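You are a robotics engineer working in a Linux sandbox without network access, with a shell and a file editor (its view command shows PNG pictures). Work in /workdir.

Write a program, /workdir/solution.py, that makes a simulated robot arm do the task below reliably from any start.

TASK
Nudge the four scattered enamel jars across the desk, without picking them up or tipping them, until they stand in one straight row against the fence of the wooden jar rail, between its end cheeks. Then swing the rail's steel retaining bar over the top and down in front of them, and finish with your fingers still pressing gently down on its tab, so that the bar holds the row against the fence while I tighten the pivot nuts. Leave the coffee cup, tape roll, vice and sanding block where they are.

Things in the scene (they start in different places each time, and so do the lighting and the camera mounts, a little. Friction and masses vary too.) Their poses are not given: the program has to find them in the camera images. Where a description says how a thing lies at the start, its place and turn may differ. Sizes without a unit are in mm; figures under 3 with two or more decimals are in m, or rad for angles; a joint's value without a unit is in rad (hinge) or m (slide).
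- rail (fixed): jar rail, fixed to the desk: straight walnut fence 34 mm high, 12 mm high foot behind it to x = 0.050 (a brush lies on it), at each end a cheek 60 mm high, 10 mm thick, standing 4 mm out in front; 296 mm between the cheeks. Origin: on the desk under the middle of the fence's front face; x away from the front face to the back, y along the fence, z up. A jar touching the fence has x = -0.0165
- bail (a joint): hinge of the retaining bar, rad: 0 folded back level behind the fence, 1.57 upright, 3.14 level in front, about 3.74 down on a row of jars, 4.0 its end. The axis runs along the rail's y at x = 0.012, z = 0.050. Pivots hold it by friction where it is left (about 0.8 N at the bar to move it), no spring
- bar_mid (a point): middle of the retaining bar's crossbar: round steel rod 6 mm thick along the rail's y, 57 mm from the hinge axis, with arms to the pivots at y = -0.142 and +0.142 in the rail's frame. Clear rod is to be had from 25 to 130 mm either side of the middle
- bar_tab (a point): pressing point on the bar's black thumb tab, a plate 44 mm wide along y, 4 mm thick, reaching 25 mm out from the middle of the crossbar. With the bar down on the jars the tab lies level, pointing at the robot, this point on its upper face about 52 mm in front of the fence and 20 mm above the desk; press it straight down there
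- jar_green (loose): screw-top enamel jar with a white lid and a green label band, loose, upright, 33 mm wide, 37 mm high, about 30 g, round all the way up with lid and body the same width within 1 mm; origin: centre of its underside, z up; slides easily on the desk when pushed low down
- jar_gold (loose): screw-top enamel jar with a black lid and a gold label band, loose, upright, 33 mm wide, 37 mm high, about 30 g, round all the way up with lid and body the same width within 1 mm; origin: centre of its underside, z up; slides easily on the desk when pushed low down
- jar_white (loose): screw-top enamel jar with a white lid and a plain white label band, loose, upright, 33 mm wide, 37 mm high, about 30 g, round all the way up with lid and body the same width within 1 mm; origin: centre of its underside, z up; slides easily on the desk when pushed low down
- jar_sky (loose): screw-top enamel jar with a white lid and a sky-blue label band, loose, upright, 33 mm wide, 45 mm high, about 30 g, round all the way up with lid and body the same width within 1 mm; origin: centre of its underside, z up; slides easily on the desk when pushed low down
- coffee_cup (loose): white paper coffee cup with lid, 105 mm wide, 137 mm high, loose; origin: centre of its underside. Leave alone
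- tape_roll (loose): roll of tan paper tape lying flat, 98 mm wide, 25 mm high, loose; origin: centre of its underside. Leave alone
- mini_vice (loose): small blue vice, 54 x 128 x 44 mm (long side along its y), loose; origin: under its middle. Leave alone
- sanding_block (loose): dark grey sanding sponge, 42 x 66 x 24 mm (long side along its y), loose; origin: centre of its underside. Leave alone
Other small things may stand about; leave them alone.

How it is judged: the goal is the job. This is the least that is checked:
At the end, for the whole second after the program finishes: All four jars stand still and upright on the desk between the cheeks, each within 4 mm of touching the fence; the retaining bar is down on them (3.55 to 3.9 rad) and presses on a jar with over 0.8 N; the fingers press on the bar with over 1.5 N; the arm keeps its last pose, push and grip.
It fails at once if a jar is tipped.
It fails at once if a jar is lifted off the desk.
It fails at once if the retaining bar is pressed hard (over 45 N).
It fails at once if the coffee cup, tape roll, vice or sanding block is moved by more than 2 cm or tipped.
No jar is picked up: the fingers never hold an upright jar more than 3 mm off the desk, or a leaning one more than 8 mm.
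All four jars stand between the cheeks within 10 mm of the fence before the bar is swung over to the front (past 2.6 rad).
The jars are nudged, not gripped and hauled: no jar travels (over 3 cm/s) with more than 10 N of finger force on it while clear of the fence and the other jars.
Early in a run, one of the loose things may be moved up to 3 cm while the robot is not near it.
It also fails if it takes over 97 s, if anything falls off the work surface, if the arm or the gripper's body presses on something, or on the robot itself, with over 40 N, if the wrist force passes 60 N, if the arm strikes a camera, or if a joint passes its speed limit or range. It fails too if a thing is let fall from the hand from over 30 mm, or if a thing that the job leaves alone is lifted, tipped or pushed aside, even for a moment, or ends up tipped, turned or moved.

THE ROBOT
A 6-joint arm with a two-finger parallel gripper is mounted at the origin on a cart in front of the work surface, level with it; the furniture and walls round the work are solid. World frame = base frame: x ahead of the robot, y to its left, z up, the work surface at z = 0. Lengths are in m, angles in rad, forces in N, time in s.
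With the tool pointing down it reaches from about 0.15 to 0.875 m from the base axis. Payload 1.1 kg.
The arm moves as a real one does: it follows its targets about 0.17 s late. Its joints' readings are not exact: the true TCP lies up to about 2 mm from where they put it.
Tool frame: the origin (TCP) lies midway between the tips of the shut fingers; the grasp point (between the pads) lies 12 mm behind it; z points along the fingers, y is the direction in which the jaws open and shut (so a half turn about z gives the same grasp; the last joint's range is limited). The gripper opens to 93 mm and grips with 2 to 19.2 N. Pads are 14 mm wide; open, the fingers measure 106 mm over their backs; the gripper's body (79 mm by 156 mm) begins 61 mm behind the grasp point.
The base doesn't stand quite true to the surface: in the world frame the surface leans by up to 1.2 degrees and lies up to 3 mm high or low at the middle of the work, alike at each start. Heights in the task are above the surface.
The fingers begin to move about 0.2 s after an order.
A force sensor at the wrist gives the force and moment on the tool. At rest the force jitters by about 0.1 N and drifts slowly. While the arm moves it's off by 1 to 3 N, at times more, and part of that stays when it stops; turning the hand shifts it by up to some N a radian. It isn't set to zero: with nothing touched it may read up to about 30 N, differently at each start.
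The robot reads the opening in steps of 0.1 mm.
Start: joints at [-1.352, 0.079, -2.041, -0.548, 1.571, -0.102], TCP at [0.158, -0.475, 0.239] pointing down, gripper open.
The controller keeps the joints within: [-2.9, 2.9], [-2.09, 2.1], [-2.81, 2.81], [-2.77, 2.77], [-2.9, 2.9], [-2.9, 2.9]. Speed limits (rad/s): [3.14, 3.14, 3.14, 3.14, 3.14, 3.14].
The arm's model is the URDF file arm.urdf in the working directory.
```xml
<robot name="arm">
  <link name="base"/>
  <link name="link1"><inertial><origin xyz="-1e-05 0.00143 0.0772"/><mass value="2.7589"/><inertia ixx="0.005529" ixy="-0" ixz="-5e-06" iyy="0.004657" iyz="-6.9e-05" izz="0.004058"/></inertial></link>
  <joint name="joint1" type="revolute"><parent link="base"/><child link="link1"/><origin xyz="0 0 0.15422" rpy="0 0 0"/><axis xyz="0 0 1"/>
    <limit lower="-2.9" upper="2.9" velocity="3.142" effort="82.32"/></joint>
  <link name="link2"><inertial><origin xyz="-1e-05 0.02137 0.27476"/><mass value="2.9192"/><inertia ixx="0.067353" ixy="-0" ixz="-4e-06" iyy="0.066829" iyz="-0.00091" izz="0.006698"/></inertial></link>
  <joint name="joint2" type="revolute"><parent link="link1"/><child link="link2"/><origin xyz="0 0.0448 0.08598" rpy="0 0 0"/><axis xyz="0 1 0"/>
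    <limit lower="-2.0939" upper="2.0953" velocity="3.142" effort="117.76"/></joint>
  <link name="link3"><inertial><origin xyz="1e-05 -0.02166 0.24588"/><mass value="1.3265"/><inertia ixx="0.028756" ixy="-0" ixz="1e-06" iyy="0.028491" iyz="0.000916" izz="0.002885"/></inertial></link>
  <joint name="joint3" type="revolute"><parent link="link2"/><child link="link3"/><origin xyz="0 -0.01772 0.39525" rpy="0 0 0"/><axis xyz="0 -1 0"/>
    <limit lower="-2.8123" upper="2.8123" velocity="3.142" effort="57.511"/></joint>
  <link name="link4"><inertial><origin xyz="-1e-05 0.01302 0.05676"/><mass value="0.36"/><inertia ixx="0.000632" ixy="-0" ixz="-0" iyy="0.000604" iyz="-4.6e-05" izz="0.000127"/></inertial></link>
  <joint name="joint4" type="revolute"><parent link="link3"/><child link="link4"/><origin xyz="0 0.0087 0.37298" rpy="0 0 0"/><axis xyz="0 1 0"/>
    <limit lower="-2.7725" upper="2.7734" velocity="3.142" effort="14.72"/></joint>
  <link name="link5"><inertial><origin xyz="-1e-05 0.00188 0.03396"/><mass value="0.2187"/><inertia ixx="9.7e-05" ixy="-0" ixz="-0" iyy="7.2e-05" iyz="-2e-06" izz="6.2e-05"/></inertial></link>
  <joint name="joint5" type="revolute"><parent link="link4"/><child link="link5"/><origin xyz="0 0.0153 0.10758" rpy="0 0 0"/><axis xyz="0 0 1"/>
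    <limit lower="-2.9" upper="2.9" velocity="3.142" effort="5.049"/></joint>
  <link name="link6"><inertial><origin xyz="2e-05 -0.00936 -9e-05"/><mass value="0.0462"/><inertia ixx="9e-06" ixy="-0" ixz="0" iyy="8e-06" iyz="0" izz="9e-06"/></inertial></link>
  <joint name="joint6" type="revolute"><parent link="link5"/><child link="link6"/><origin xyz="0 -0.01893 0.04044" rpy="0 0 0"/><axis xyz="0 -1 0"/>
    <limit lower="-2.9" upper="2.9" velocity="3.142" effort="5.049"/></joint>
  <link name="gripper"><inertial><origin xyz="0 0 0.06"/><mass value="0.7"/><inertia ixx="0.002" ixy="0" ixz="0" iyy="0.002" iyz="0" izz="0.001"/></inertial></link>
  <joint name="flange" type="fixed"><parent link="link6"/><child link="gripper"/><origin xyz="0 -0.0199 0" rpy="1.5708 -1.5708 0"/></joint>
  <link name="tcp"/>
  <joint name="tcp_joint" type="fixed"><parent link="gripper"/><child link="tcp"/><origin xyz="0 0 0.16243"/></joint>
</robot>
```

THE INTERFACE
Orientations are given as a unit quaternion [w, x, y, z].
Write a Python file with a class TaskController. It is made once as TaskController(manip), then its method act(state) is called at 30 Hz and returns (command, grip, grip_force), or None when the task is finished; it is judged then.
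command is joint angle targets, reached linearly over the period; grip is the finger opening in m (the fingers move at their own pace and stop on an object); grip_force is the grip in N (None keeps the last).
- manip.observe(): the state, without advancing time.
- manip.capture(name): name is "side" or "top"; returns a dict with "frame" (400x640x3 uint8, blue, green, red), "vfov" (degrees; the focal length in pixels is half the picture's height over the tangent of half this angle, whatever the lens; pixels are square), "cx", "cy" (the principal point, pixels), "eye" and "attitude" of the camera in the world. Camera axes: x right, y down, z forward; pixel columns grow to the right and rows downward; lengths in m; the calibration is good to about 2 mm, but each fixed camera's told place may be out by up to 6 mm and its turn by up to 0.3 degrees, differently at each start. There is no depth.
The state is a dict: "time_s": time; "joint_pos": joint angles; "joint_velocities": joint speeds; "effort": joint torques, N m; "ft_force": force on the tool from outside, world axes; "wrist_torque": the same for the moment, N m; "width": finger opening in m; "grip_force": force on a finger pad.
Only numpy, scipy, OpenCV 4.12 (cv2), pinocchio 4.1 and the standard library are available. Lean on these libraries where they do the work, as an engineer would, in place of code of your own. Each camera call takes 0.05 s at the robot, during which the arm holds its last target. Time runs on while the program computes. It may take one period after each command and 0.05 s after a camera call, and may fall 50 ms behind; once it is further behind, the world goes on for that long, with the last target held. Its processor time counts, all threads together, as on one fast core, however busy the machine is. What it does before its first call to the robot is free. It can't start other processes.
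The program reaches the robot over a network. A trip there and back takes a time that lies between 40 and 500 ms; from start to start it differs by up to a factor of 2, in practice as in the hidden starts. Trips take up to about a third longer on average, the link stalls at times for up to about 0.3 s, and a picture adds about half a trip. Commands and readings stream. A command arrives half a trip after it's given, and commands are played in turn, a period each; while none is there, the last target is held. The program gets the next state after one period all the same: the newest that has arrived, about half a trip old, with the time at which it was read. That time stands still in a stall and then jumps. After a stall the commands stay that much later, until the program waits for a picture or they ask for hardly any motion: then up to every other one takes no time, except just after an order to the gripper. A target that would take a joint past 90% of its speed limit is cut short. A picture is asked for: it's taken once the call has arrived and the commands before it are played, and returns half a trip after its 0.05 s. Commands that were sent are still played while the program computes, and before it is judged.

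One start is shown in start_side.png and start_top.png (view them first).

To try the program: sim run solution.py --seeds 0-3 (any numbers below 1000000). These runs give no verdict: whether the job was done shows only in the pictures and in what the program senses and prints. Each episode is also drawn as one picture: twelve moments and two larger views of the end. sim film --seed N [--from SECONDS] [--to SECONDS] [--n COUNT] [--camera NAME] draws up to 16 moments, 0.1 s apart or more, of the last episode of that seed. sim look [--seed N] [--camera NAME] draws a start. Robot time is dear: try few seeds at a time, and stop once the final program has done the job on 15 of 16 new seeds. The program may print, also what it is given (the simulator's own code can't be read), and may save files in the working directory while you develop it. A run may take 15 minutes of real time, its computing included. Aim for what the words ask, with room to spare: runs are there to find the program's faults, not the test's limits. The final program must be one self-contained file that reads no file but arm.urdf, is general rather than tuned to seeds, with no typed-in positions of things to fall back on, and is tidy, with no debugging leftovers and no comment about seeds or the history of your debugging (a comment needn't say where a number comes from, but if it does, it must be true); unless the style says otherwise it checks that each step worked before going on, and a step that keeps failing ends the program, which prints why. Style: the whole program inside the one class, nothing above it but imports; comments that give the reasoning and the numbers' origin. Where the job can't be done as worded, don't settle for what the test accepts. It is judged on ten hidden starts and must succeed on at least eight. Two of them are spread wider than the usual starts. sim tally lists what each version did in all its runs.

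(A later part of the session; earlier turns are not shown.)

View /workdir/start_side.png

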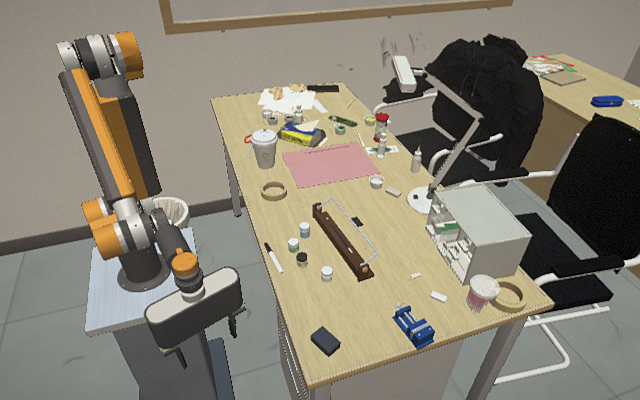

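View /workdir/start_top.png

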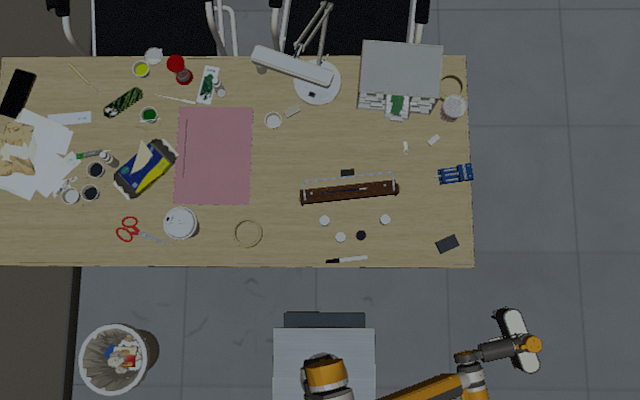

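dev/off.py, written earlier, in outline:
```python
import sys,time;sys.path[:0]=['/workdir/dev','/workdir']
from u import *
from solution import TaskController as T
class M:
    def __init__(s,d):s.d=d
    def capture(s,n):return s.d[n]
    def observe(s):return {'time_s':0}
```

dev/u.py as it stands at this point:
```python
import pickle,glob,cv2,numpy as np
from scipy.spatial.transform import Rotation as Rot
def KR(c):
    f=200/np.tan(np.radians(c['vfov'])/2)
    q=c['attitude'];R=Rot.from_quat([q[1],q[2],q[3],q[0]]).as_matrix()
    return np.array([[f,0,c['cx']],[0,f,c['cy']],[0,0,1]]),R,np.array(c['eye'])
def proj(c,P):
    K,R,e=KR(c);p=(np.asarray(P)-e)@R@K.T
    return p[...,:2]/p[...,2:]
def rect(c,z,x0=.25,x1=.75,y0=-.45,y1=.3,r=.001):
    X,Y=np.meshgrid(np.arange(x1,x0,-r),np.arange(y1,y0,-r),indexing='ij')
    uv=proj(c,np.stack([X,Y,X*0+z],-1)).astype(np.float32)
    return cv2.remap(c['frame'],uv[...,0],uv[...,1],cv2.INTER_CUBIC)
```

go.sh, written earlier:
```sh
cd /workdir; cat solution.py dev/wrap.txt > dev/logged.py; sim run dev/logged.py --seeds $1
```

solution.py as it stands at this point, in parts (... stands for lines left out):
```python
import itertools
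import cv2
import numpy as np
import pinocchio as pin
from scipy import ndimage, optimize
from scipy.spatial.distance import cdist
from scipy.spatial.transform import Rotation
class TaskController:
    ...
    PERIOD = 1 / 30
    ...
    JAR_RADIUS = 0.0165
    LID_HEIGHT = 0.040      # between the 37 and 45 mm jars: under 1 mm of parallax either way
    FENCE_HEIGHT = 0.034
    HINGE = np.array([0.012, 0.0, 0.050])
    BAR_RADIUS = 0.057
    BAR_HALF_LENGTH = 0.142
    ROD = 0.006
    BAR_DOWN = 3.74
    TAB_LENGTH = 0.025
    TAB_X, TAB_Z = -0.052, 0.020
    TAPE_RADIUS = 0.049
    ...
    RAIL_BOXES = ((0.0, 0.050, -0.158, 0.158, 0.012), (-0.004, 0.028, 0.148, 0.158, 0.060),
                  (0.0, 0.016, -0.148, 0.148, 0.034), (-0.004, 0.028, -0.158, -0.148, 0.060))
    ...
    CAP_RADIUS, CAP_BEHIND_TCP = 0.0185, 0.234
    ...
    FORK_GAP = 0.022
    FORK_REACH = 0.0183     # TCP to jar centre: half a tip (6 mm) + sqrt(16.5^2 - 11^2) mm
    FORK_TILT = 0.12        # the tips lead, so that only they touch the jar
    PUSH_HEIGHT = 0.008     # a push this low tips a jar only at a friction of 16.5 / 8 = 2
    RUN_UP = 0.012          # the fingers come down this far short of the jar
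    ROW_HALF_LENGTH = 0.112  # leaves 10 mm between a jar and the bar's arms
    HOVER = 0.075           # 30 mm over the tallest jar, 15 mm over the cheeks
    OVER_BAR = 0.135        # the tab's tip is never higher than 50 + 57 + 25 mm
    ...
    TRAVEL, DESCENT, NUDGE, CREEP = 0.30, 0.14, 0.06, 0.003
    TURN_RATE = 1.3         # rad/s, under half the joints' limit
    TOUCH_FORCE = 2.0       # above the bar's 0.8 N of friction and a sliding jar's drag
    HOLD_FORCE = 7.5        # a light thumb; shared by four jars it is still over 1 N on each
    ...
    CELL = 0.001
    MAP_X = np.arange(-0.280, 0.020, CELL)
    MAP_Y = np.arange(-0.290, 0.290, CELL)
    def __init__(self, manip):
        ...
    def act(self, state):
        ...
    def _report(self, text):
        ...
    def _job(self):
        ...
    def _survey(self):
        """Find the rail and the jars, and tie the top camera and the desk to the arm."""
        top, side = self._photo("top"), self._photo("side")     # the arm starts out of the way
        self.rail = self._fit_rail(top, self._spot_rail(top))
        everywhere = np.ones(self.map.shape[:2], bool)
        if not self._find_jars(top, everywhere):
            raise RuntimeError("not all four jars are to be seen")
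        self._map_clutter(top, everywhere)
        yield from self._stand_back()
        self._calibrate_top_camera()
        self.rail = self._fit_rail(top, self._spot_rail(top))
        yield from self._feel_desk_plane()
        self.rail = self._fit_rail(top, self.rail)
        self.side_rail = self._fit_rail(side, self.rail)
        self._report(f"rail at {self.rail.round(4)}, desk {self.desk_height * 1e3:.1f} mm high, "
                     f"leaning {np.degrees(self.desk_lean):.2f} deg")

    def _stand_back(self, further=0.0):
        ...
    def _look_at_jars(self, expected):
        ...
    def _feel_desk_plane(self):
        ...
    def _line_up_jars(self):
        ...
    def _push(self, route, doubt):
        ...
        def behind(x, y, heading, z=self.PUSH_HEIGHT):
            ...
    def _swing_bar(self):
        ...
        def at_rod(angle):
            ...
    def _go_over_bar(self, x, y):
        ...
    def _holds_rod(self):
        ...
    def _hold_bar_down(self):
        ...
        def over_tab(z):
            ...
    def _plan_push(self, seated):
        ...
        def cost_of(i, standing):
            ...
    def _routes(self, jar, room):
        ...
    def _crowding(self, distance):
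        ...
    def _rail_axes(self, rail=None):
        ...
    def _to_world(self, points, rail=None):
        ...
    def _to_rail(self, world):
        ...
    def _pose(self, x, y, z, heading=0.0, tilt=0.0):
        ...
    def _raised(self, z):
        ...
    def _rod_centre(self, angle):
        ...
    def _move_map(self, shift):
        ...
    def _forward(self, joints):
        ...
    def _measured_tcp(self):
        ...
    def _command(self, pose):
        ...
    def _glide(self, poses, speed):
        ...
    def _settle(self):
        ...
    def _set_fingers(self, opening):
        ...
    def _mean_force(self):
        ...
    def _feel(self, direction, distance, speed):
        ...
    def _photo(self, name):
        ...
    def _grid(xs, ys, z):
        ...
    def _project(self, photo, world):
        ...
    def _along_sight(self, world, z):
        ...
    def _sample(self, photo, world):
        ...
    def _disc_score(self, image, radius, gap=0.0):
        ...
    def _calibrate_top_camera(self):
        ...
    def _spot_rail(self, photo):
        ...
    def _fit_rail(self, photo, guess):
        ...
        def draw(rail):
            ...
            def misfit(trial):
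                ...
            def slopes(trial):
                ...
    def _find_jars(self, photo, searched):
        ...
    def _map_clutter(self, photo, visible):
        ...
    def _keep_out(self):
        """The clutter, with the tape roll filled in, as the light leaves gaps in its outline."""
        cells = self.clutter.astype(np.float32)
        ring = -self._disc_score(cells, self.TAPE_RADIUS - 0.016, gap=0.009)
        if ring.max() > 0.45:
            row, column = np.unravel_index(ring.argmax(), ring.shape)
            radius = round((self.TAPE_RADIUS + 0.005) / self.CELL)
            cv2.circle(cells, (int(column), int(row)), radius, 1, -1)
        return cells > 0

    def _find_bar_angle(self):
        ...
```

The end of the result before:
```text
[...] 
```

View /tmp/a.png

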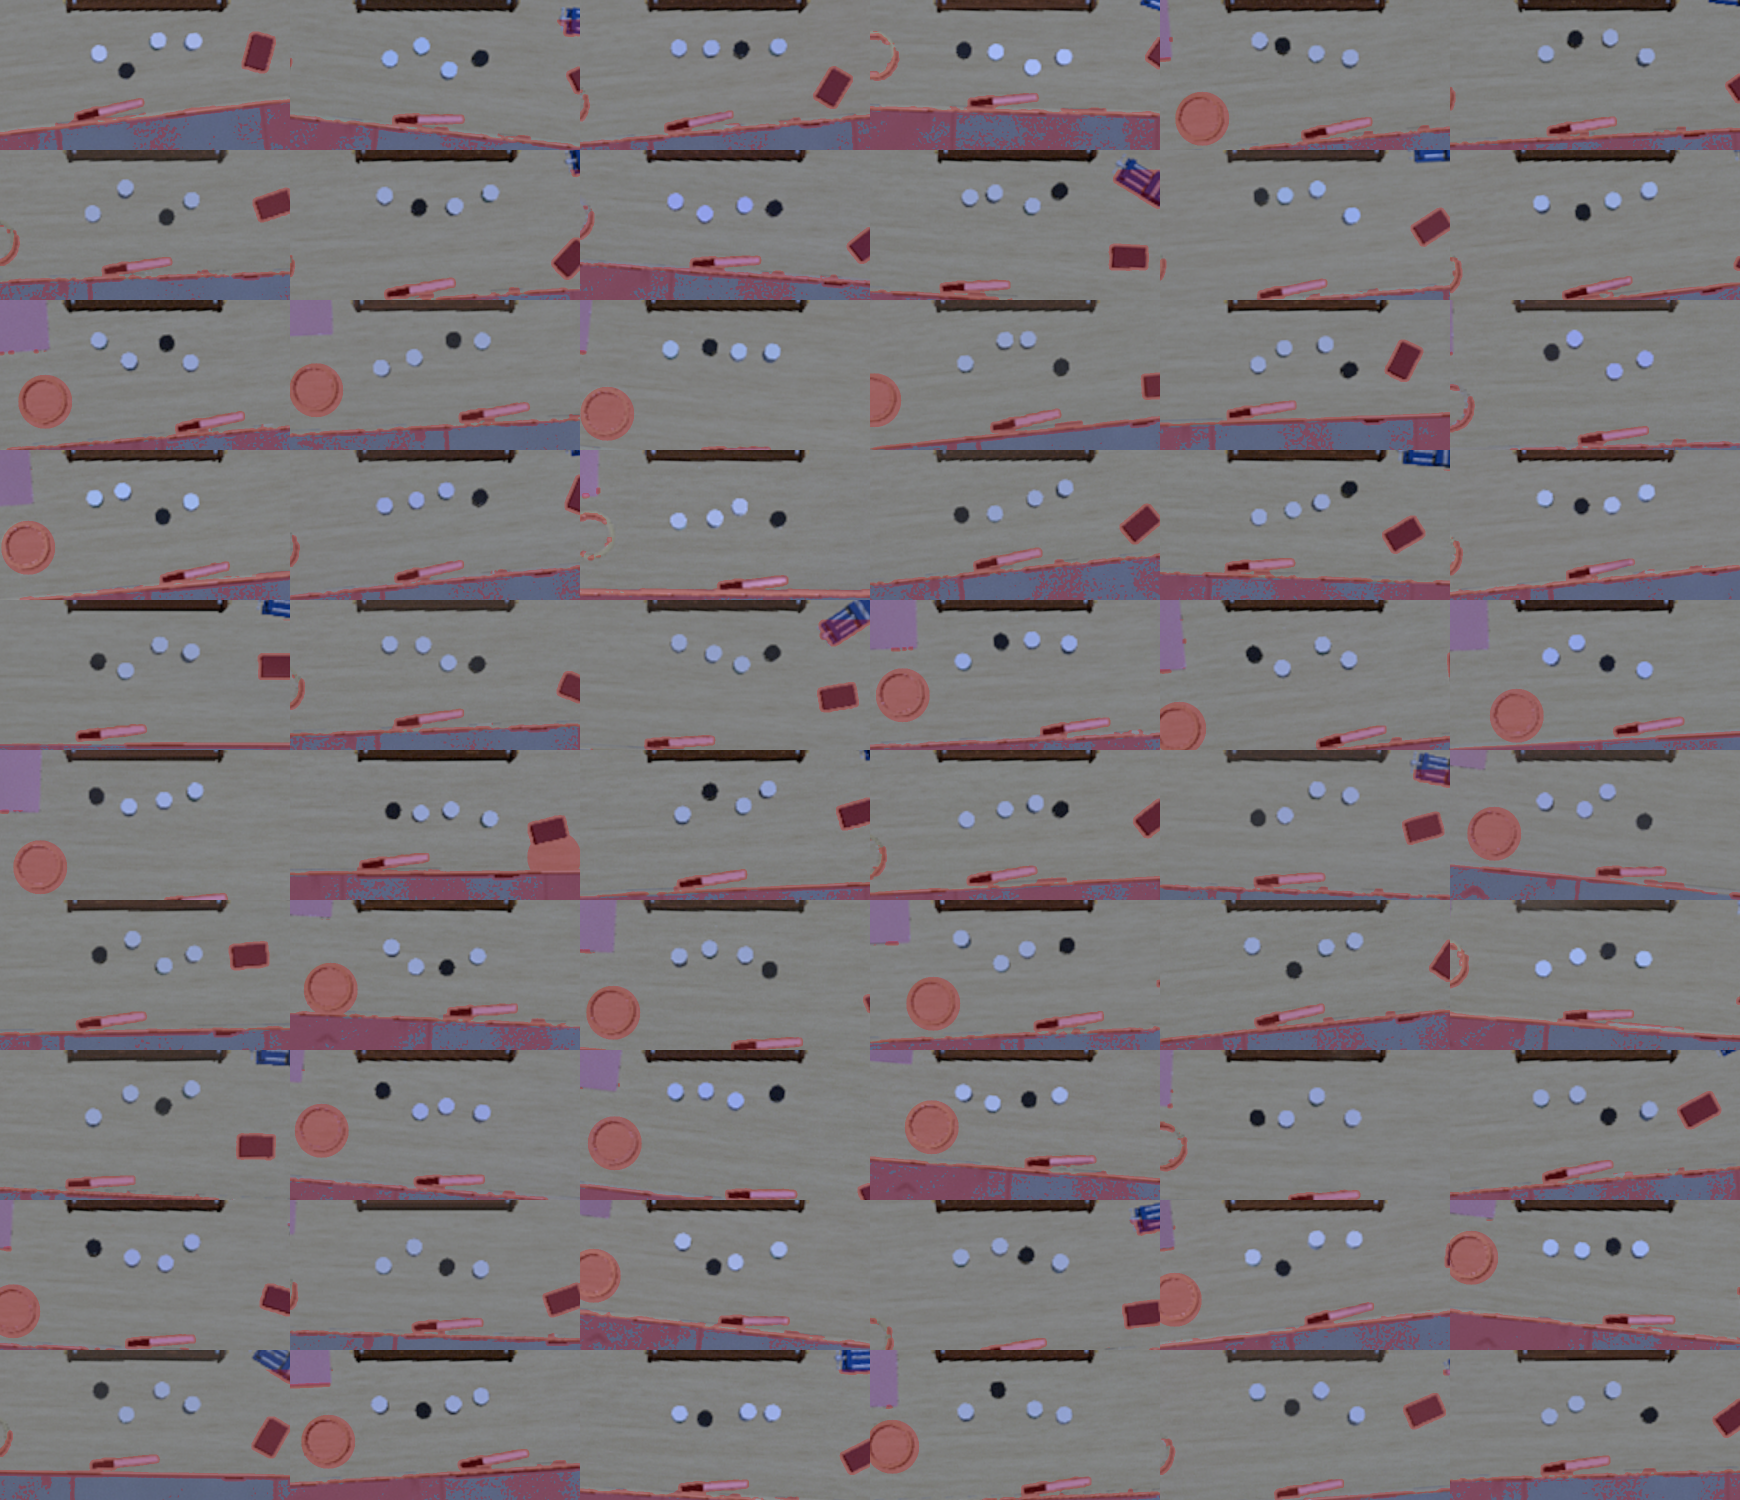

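```bash
cd /workdir; python3 - <<'E'
s=open('solution.py').read()
def rep(a,b):
    global s
    assert s.count(a)==1,(s.count(a),a); s=s.replace(a,b)
rep("        if ring.max() > 0.45:\n","        if ring.max() > 0.55:               # sample pictures: rolls over 0.65, the rest under 0.5\n")
rep("""        everywhere = np.ones(self.map.shape[:2], bool)
        if not self._find_jars(top, everywhere):
""","""        if not self._find_jars(top, abs(self.map[..., 1]) < 0.2):   # up to 5 cm past the cheeks
""")
rep("self._map_clutter(top, everywhere)","self._map_clutter(top, np.ones_like(self.clutter))")
open('solution.py','w').write(s)
E
for s in 30 58 45 3; do sh dev/go.sh $s; done
```

```text
seed 30: ran (62.55 s, 0.37 s of it while the program computed)
  peaks (forces smoothed over 0.04 s; joint_speed as a share of its limit): {'wrist_N': 8.81, 'joint_speed': 0.41}
  printed:
    /workdir/dev/data/r_1799225957902255968.pkl
      3.4 s  top camera out by [-6.0, -2.0] mm
     11.7 s  rail at [0.6523 0.0314 0.0236], desk 3.8 mm high, leaning 1.05 deg
     13.5 s  jars at [[-100.0, 32.0], [-68.0, -102.0], [-87.0, -39.0], [-80.0, 97.0]] mm, 0 seated
     20.4 s  jar met the fence at [-16.3, 31.9] mm
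     22.0 s  jars at [[-17.0, 32.0], [-68.0, -101.0], [-87.0, -39.0], [-80.0, 97.0]] mm, 1 seated
     27.5 s  jar met the fence at [-17.0, -101.0] mm
     29.1 s  jars at [[-17.0, 32.0], [-18.0, -101.0], [-87.0, -39.0], [-80.0, 97.0]] mm, 2 seated
     34.7 s  jar met the fence at [-16.6, -39.0] mm
     36.2 s  jars at [[-17.0, 32.0], [-18.0, -40.0], [-18.0, -101.0], [-80.0, 97.0]] mm, 3 seated
     42.0 s  jar met the fence at [-16.6, 97.0] mm
     43.5 s  jars at [[-17.0, 32.0], [-18.0, -40.0], [-18.0, -101.0], [-19.0, 96.0]] mm, 4 seated
     44.0 s  bar at 0.86 rad
     49.8 s  fingers 5.8 mm apart, rod held: True
     60.7 s  DONE: pressing with 6.6 N, tab 19.0 mm high
seed 30 drawn, picture: /workdir/pics/film_12_30.png
1 run
seed 58: ran (65.56 s, 0.44 s of it while the program computed)
  peaks (forces smoothed over 0.04 s; joint_speed as a share of its limit): {'wrist_N': 9.34, 'joint_speed': 0.4}
  printed:
    /workdir/dev/data/r_1799226022258130789.pkl
      3.1 s  top camera out by [3.0, -2.0] mm
     11.9 s  rail at [ 0.6253 -0.0803 -0.0666], desk 1.7 mm high, leaning 1.04 deg
     13.8 s  jars at [[-114.0, -104.0], [-66.0, -32.0], [-68.0, 96.0], [-101.0, 26.0]] mm, 0 seated
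     21.6 s  jar met the fence at [-15.4, -104.0] mm
     23.3 s  jars at [[-17.0, -102.0], [-66.0, -32.0], [-68.0, 96.0], [-101.0, 26.0]] mm, 1 seated
     29.2 s  jar met the fence at [-15.7, -32.0] mm
     30.9 s  jars at [[-17.0, -102.0], [-68.0, 96.0], [-18.0, -31.0], [-101.0, 26.0]] mm, 2 seated
     37.0 s  jar met the fence at [-15.2, 96.0] mm
     38.7 s  jars at [[-17.0, -102.0], [-18.0, -31.0], [-18.0, 97.0], [-101.0, 26.0]] mm, 3 seated
     44.9 s  jar met the fence at [-15.5, 26.0] mm
     46.4 s  jars at [[-17.0, -102.0], [-18.0, -31.0], [-18.0, 97.0], [-20.0, 28.0]] mm, 4 seated
     46.9 s  bar at 0.92 rad
     52.9 s  fingers 5.8 mm apart, rod held: True
     63.7 s  DONE: pressing with 6.6 N, tab 18.9 mm high
seed 58 drawn, picture: /workdir/pics/film_13_58.png
1 run
seed 45: ran (66.62 s, 0.51 s of it while the program computed)
  peaks (forces smoothed over 0.04 s; joint_speed as a share of its limit): {'wrist_N': 13.86, 'joint_speed': 0.37}
  printed:
    /workdir/dev/data/r_1799226090975405439.pkl
      3.9 s  top camera out by [6.0, -3.0] mm
     12.3 s  rail at [0.5628 0.0361 0.0751], desk 3.9 mm high, leaning 1.06 deg
     14.3 s  jars at [[-75.0, -90.0], [-69.0, 102.0], [-90.0, 44.0], [-84.0, -29.0]] mm, 0 seated
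     21.5 s  jar met the fence at [-15.0, -90.1] mm
     23.3 s  jars at [[-69.0, 102.0], [-17.0, -90.0], [-90.0, 44.0], [-84.0, -29.0]] mm, 1 seated
     29.3 s  jar met the fence at [-16.4, 112.2] mm
     31.1 s  jars at [[-17.0, 113.0], [-17.0, -90.0], [-90.0, 44.0], [-84.0, -29.0]] mm, 2 seated
     36.9 s  jar met the fence at [-16.7, 44.1] mm
     38.6 s  jars at [[-17.0, 113.0], [-17.0, -90.0], [-17.0, 43.0], [-84.0, -29.0]] mm, 3 seated
     44.4 s  jar met the fence at [-16.7, -29.1] mm
     46.0 s  jars at [[-17.0, 113.0], [-17.0, -90.0], [-17.0, 43.0], [-19.0, -29.0]] mm, 4 seated
     46.7 s  bar at 0.68 rad
     53.0 s  fingers 5.8 mm apart, rod held: True
     64.4 s  DONE: pressing with 6.5 N, tab 18.9 mm high
seed 45 drawn, picture: /workdir/pics/film_14_45.png
1 run
seed 3: ran (64.04 s, 0.47 s of it while the program computed)
  peaks (forces smoothed over 0.04 s; joint_speed as a share of its limit): {'wrist_N': 13.25, 'joint_speed': 0.4}
  printed:
    /workdir/dev/data/r_1799226159806013231.pkl
      3.1 s  top camera out by [0.0, -4.0] mm
     12.1 s  rail at [ 0.5483 -0.0902  0.0212], desk 1.6 mm high, leaning 1.04 deg
     13.9 s  jars at [[-88.0, 39.0], [-98.0, -98.0], [-118.0, -34.0], [-85.0, 103.0]] mm, 0 seated
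     20.8 s  jar met the fence at [-15.6, 39.0] mm
     22.4 s  jars at [[-17.0, 39.0], [-98.0, -98.0], [-118.0, -34.0], [-85.0, 103.0]] mm, 1 seated
     28.4 s  jar met the fence at [-17.0, -98.1] mm
     30.0 s  jars at [[-18.0, -98.0], [-17.0, 39.0], [-118.0, -34.0], [-85.0, 103.0]] mm, 2 seated
     36.1 s  jar met the fence at [-16.8, -34.0] mm
     37.7 s  jars at [[-17.0, -34.0], [-18.0, -98.0], [-17.0, 39.0], [-85.0, 103.0]] mm, 3 seated
     43.5 s  jar met the fence at [-16.6, 103.0] mm
     45.0 s  jars at [[-17.0, -34.0], [-18.0, -98.0], [-17.0, 39.0], [-19.0, 103.0]] mm, 4 seated
     45.5 s  bar at 0.43 rad
     52.0 s  fingers 5.8 mm apart, rod held: True
     62.1 s  DONE: pressing with 6.5 N, tab 19.2 mm high
seed 3 drawn, picture: /workdir/pics/film_15_3.png
1 run
```

```bash
cd /workdir; cat > dev/chk.py <<'E'
from off import *
ims=[]
for k in sys.argv[1:]:
    f=sorted(glob.glob('/workdir/dev/data/r_*'))[int(k)]
    log,shots,fin=pickle.load(open(f,'rb'))
    tops=[s[1]['frame'] for s in shots if s[0]=='top']
    d=cv2.absdiff(tops[0],shots[-1][1]['top']['frame']);ims.append(np.clip(d[20:290,120:500].astype(int)*5,0,255).astype(np.uint8))
    sw=[l for l in log if l['tag'].startswith('_swing')];f0=[l for l in sw if 'set_f' in l['tag']][0]['ft_force']
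    z=[l for l in log if l['tag']=='_hold_bar_down/_mean_force'];
    print(k,'swing peak %.1f'%max(np.linalg.norm(l['ft_force']-f0) for l in sw),'after end',shots[-1][2]['time_s']-log[-1]['time_s'],shots[-1][2]['ft_force']-z[-1]['ft_force'] if z else None,
      'min tip z %.1f'%(1e3*min(l['tcp'][2] for l in log)),'q3 min %.2f'%min(l['q'][2] for l in log))
cv2.imwrite('/tmp/a.png',np.vstack([np.hstack(ims[i:i+3]) for i in range(0,len(ims),3)]))
E
python3 dev/chk.py 0 1 2 3 4 5 6 7 8; sim film --seed 3 --from 47.5 --to 59 --n 12
```

View /tmp/a.png

```text
0 swing peak 8.6 after end 0.45829999999999416 [ 0.146 -0.025  0.266] min tip z 7.3 q3 min -2.55
1 swing peak 8.7 after end 0.7082999999999942 [-0.871  2.168  6.753] min tip z 7.2 q3 min -2.58
picture: /workdir/pics/part_1_3.png
Traceback (most recent call last):
  File "/workdir/dev/chk.py", line 8, in <module>
    sw=[l for l in log if l['tag'].startswith('_swing')];f0=[l for l in sw if 'set_f' in l['tag']][0]['ft_force']
                                                            ~~~~~~~~~~~~~~~~~~~~~~~~~~~~~~~~~~~~~~^^^
IndexError: list index out of range
```

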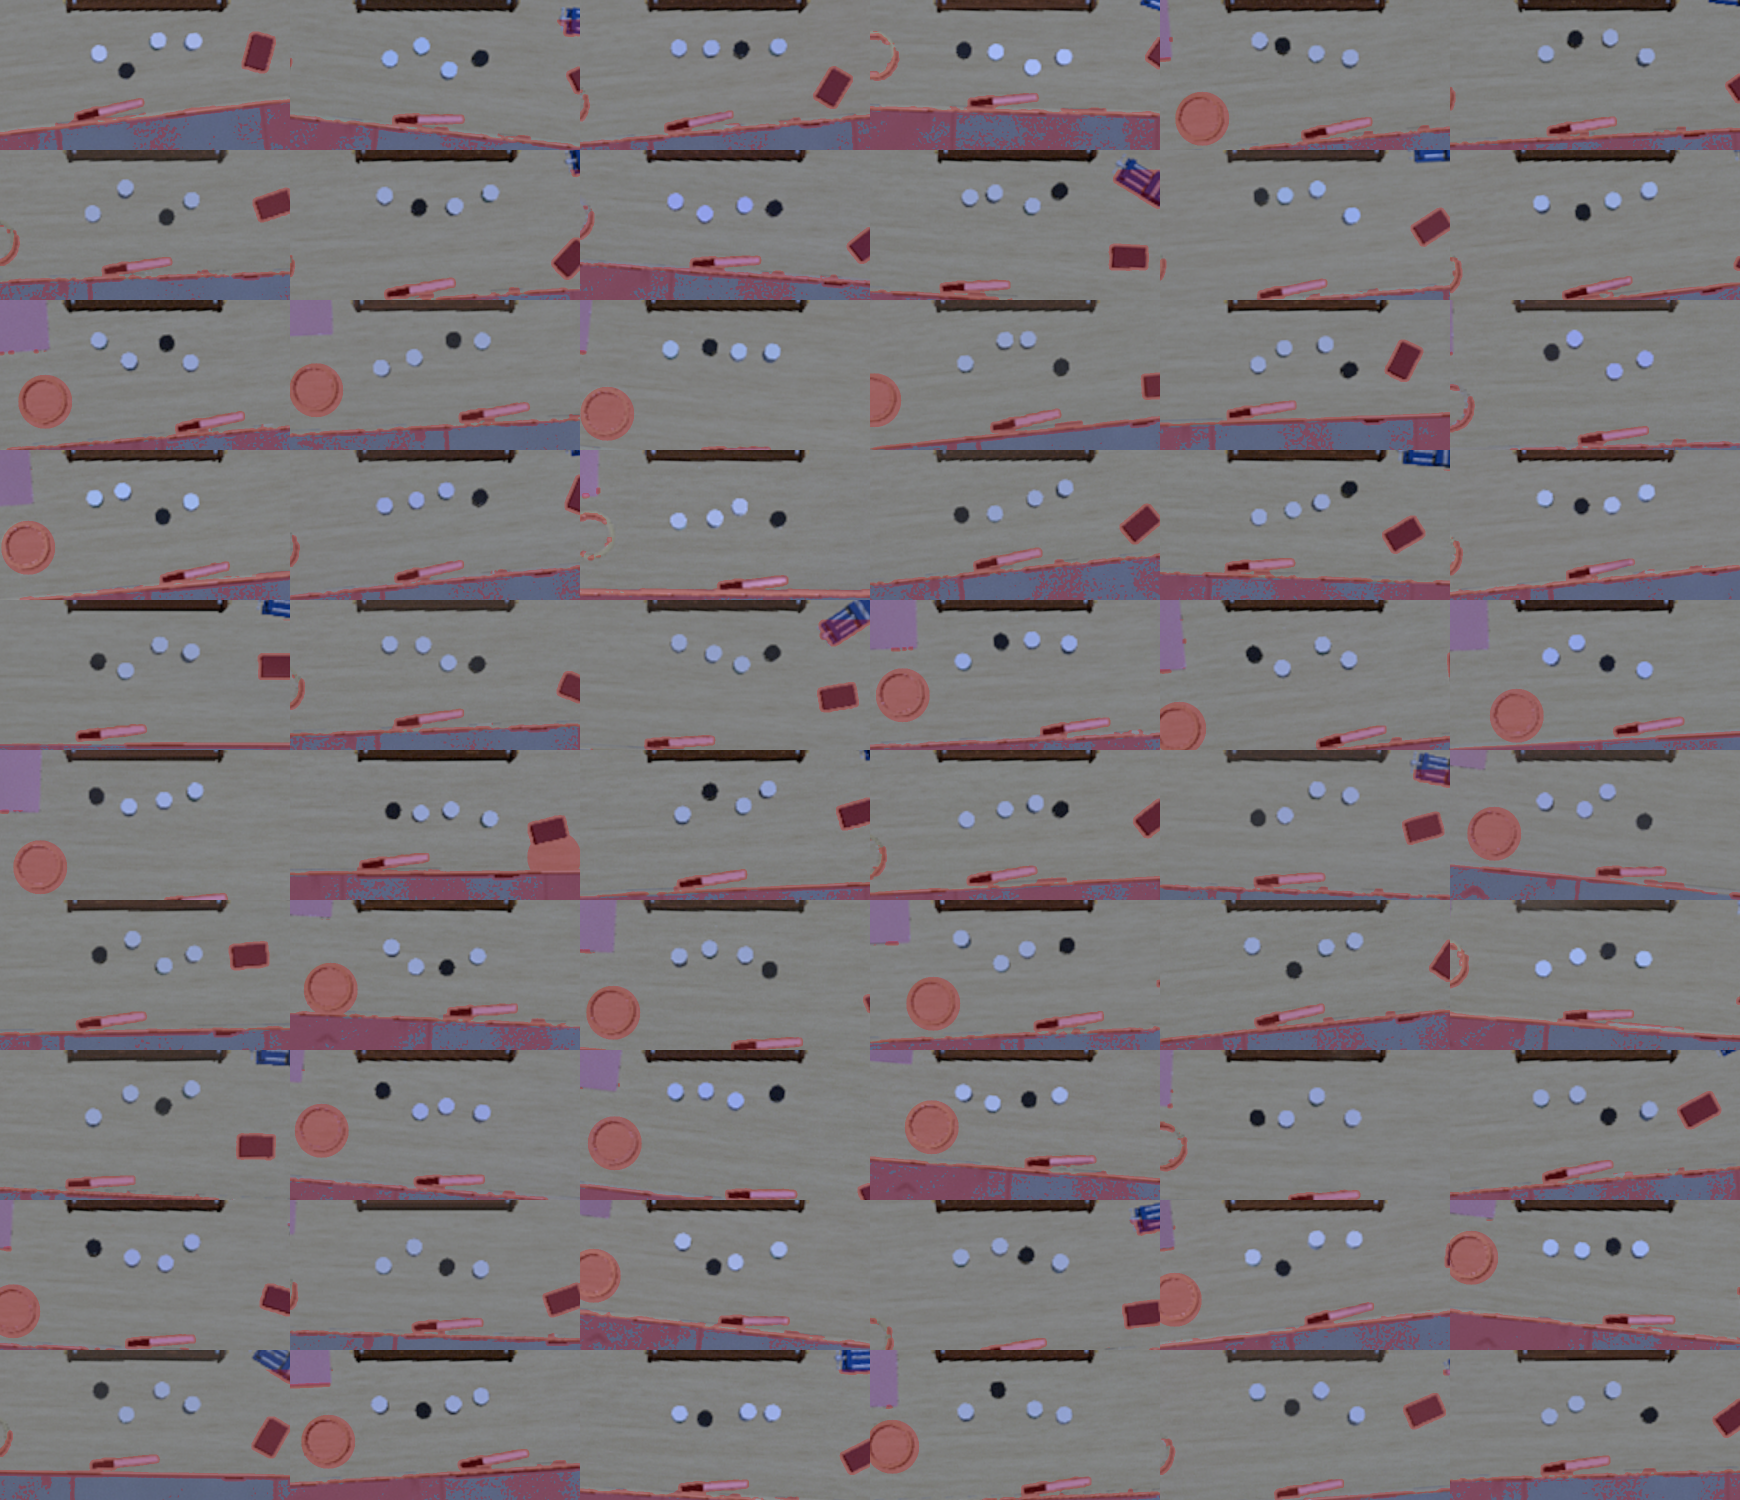

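```bash
cd /workdir; python3 dev/chk.py 1 3 5 6 7 8
```

View /tmp/a.png

View /workdir/pics/part_1_3.png

```text
1 swing peak 8.7 after end 0.7082999999999942 [-0.871  2.168  6.753] min tip z 7.2 q3 min -2.58
3 swing peak 7.3 after end 0.41669999999999874 [-0.444  1.768  6.779] min tip z 7.1 q3 min -2.57
5 swing peak 6.1 after end 0.45830000000000126 [-2.484  0.501  6.655] min tip z 7.0 q3 min -2.49
6 swing peak 7.1 after end 0.45000000000000284 [0.216 0.849 6.508] min tip z 7.1 q3 min -2.46
7 swing peak 6.5 after end 0.7000000000000028 [-1.803  0.741  6.711] min tip z 7.1 q3 min -2.57
8 swing peak 7.5 after end 0.5084000000000017 [-0.587  1.326  6.906] min tip z 7.2 q3 min -2.63
```

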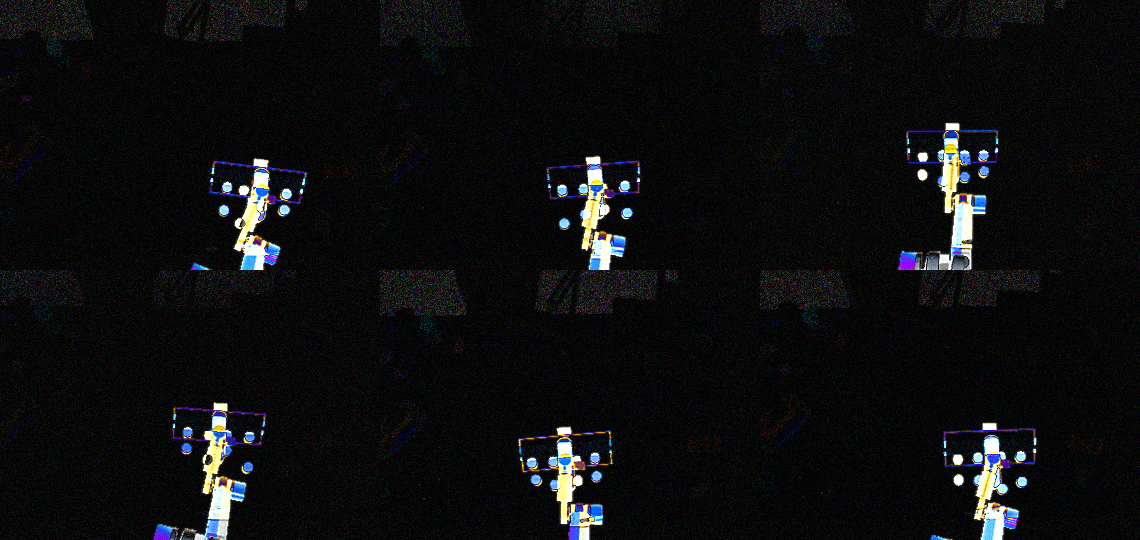

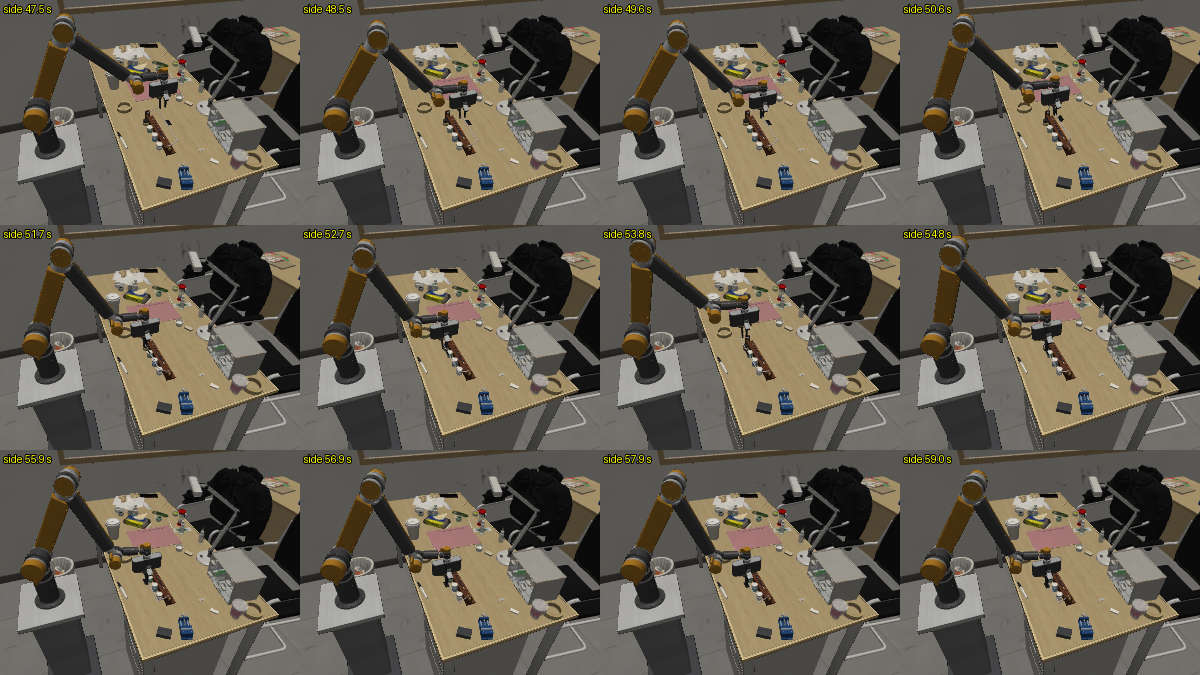

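```bash
cd /workdir; python3 - <<'E'
import sys;sys.path.insert(0,'/workdir/dev')
from u import *
log,shots=pickle.load(open('/workdir/dev/data/probe.pkl','rb'));d=shots[0][1]
a=cv2.resize(d['top']['frame'][20:140,230:470],None,fx=5,fy=5,interpolation=cv2.INTER_CUBIC)
b=cv2.resize(d['side']['frame'][10:290,370:560],None,fx=4,fy=4,interpolation=cv2.INTER_CUBIC)
def mark(P,col):
    for im,c,o,z in ((a,d['top'],[230,20],5),(b,d['side'],[370,10],4)):
        cv2.polylines(im,[((proj(c,np.array(P))-o)*z).astype(np.int32)],False,col,1)
for z,col in ((0,(0,0,255)),(.12,(0,255,0))): mark([[.82,-.35,z],[.82,-.05,z]],col)
mark([[.8,-.02,.42],[.8,.2,.42]],(255,0,0))
out=np.zeros((1120,1960,3),np.uint8);out[:600,:1200]=a;out[:,1200:]=b;cv2.imwrite('/tmp/a.png',out)
def ray(c,uv):
    K,R,e=KR(c);r=R@np.linalg.solve(K,[*uv,1]);return e,r/np.linalg.norm(r)
(e1,r1),(e2,r2)=ray(d['top'],(322,77)),ray(d['side'],(408,66))
t=np.linalg.lstsq(np.c_[r1,-r2],e2-e1,rcond=None)[0];print(e1+t[0]*r1,e2+t[1]*r2)
E
```

View /tmp/a.png

```text
[ 0.77495119 -0.01706444  0.46247537] [ 0.78712509 -0.02225998  0.46749897]
```

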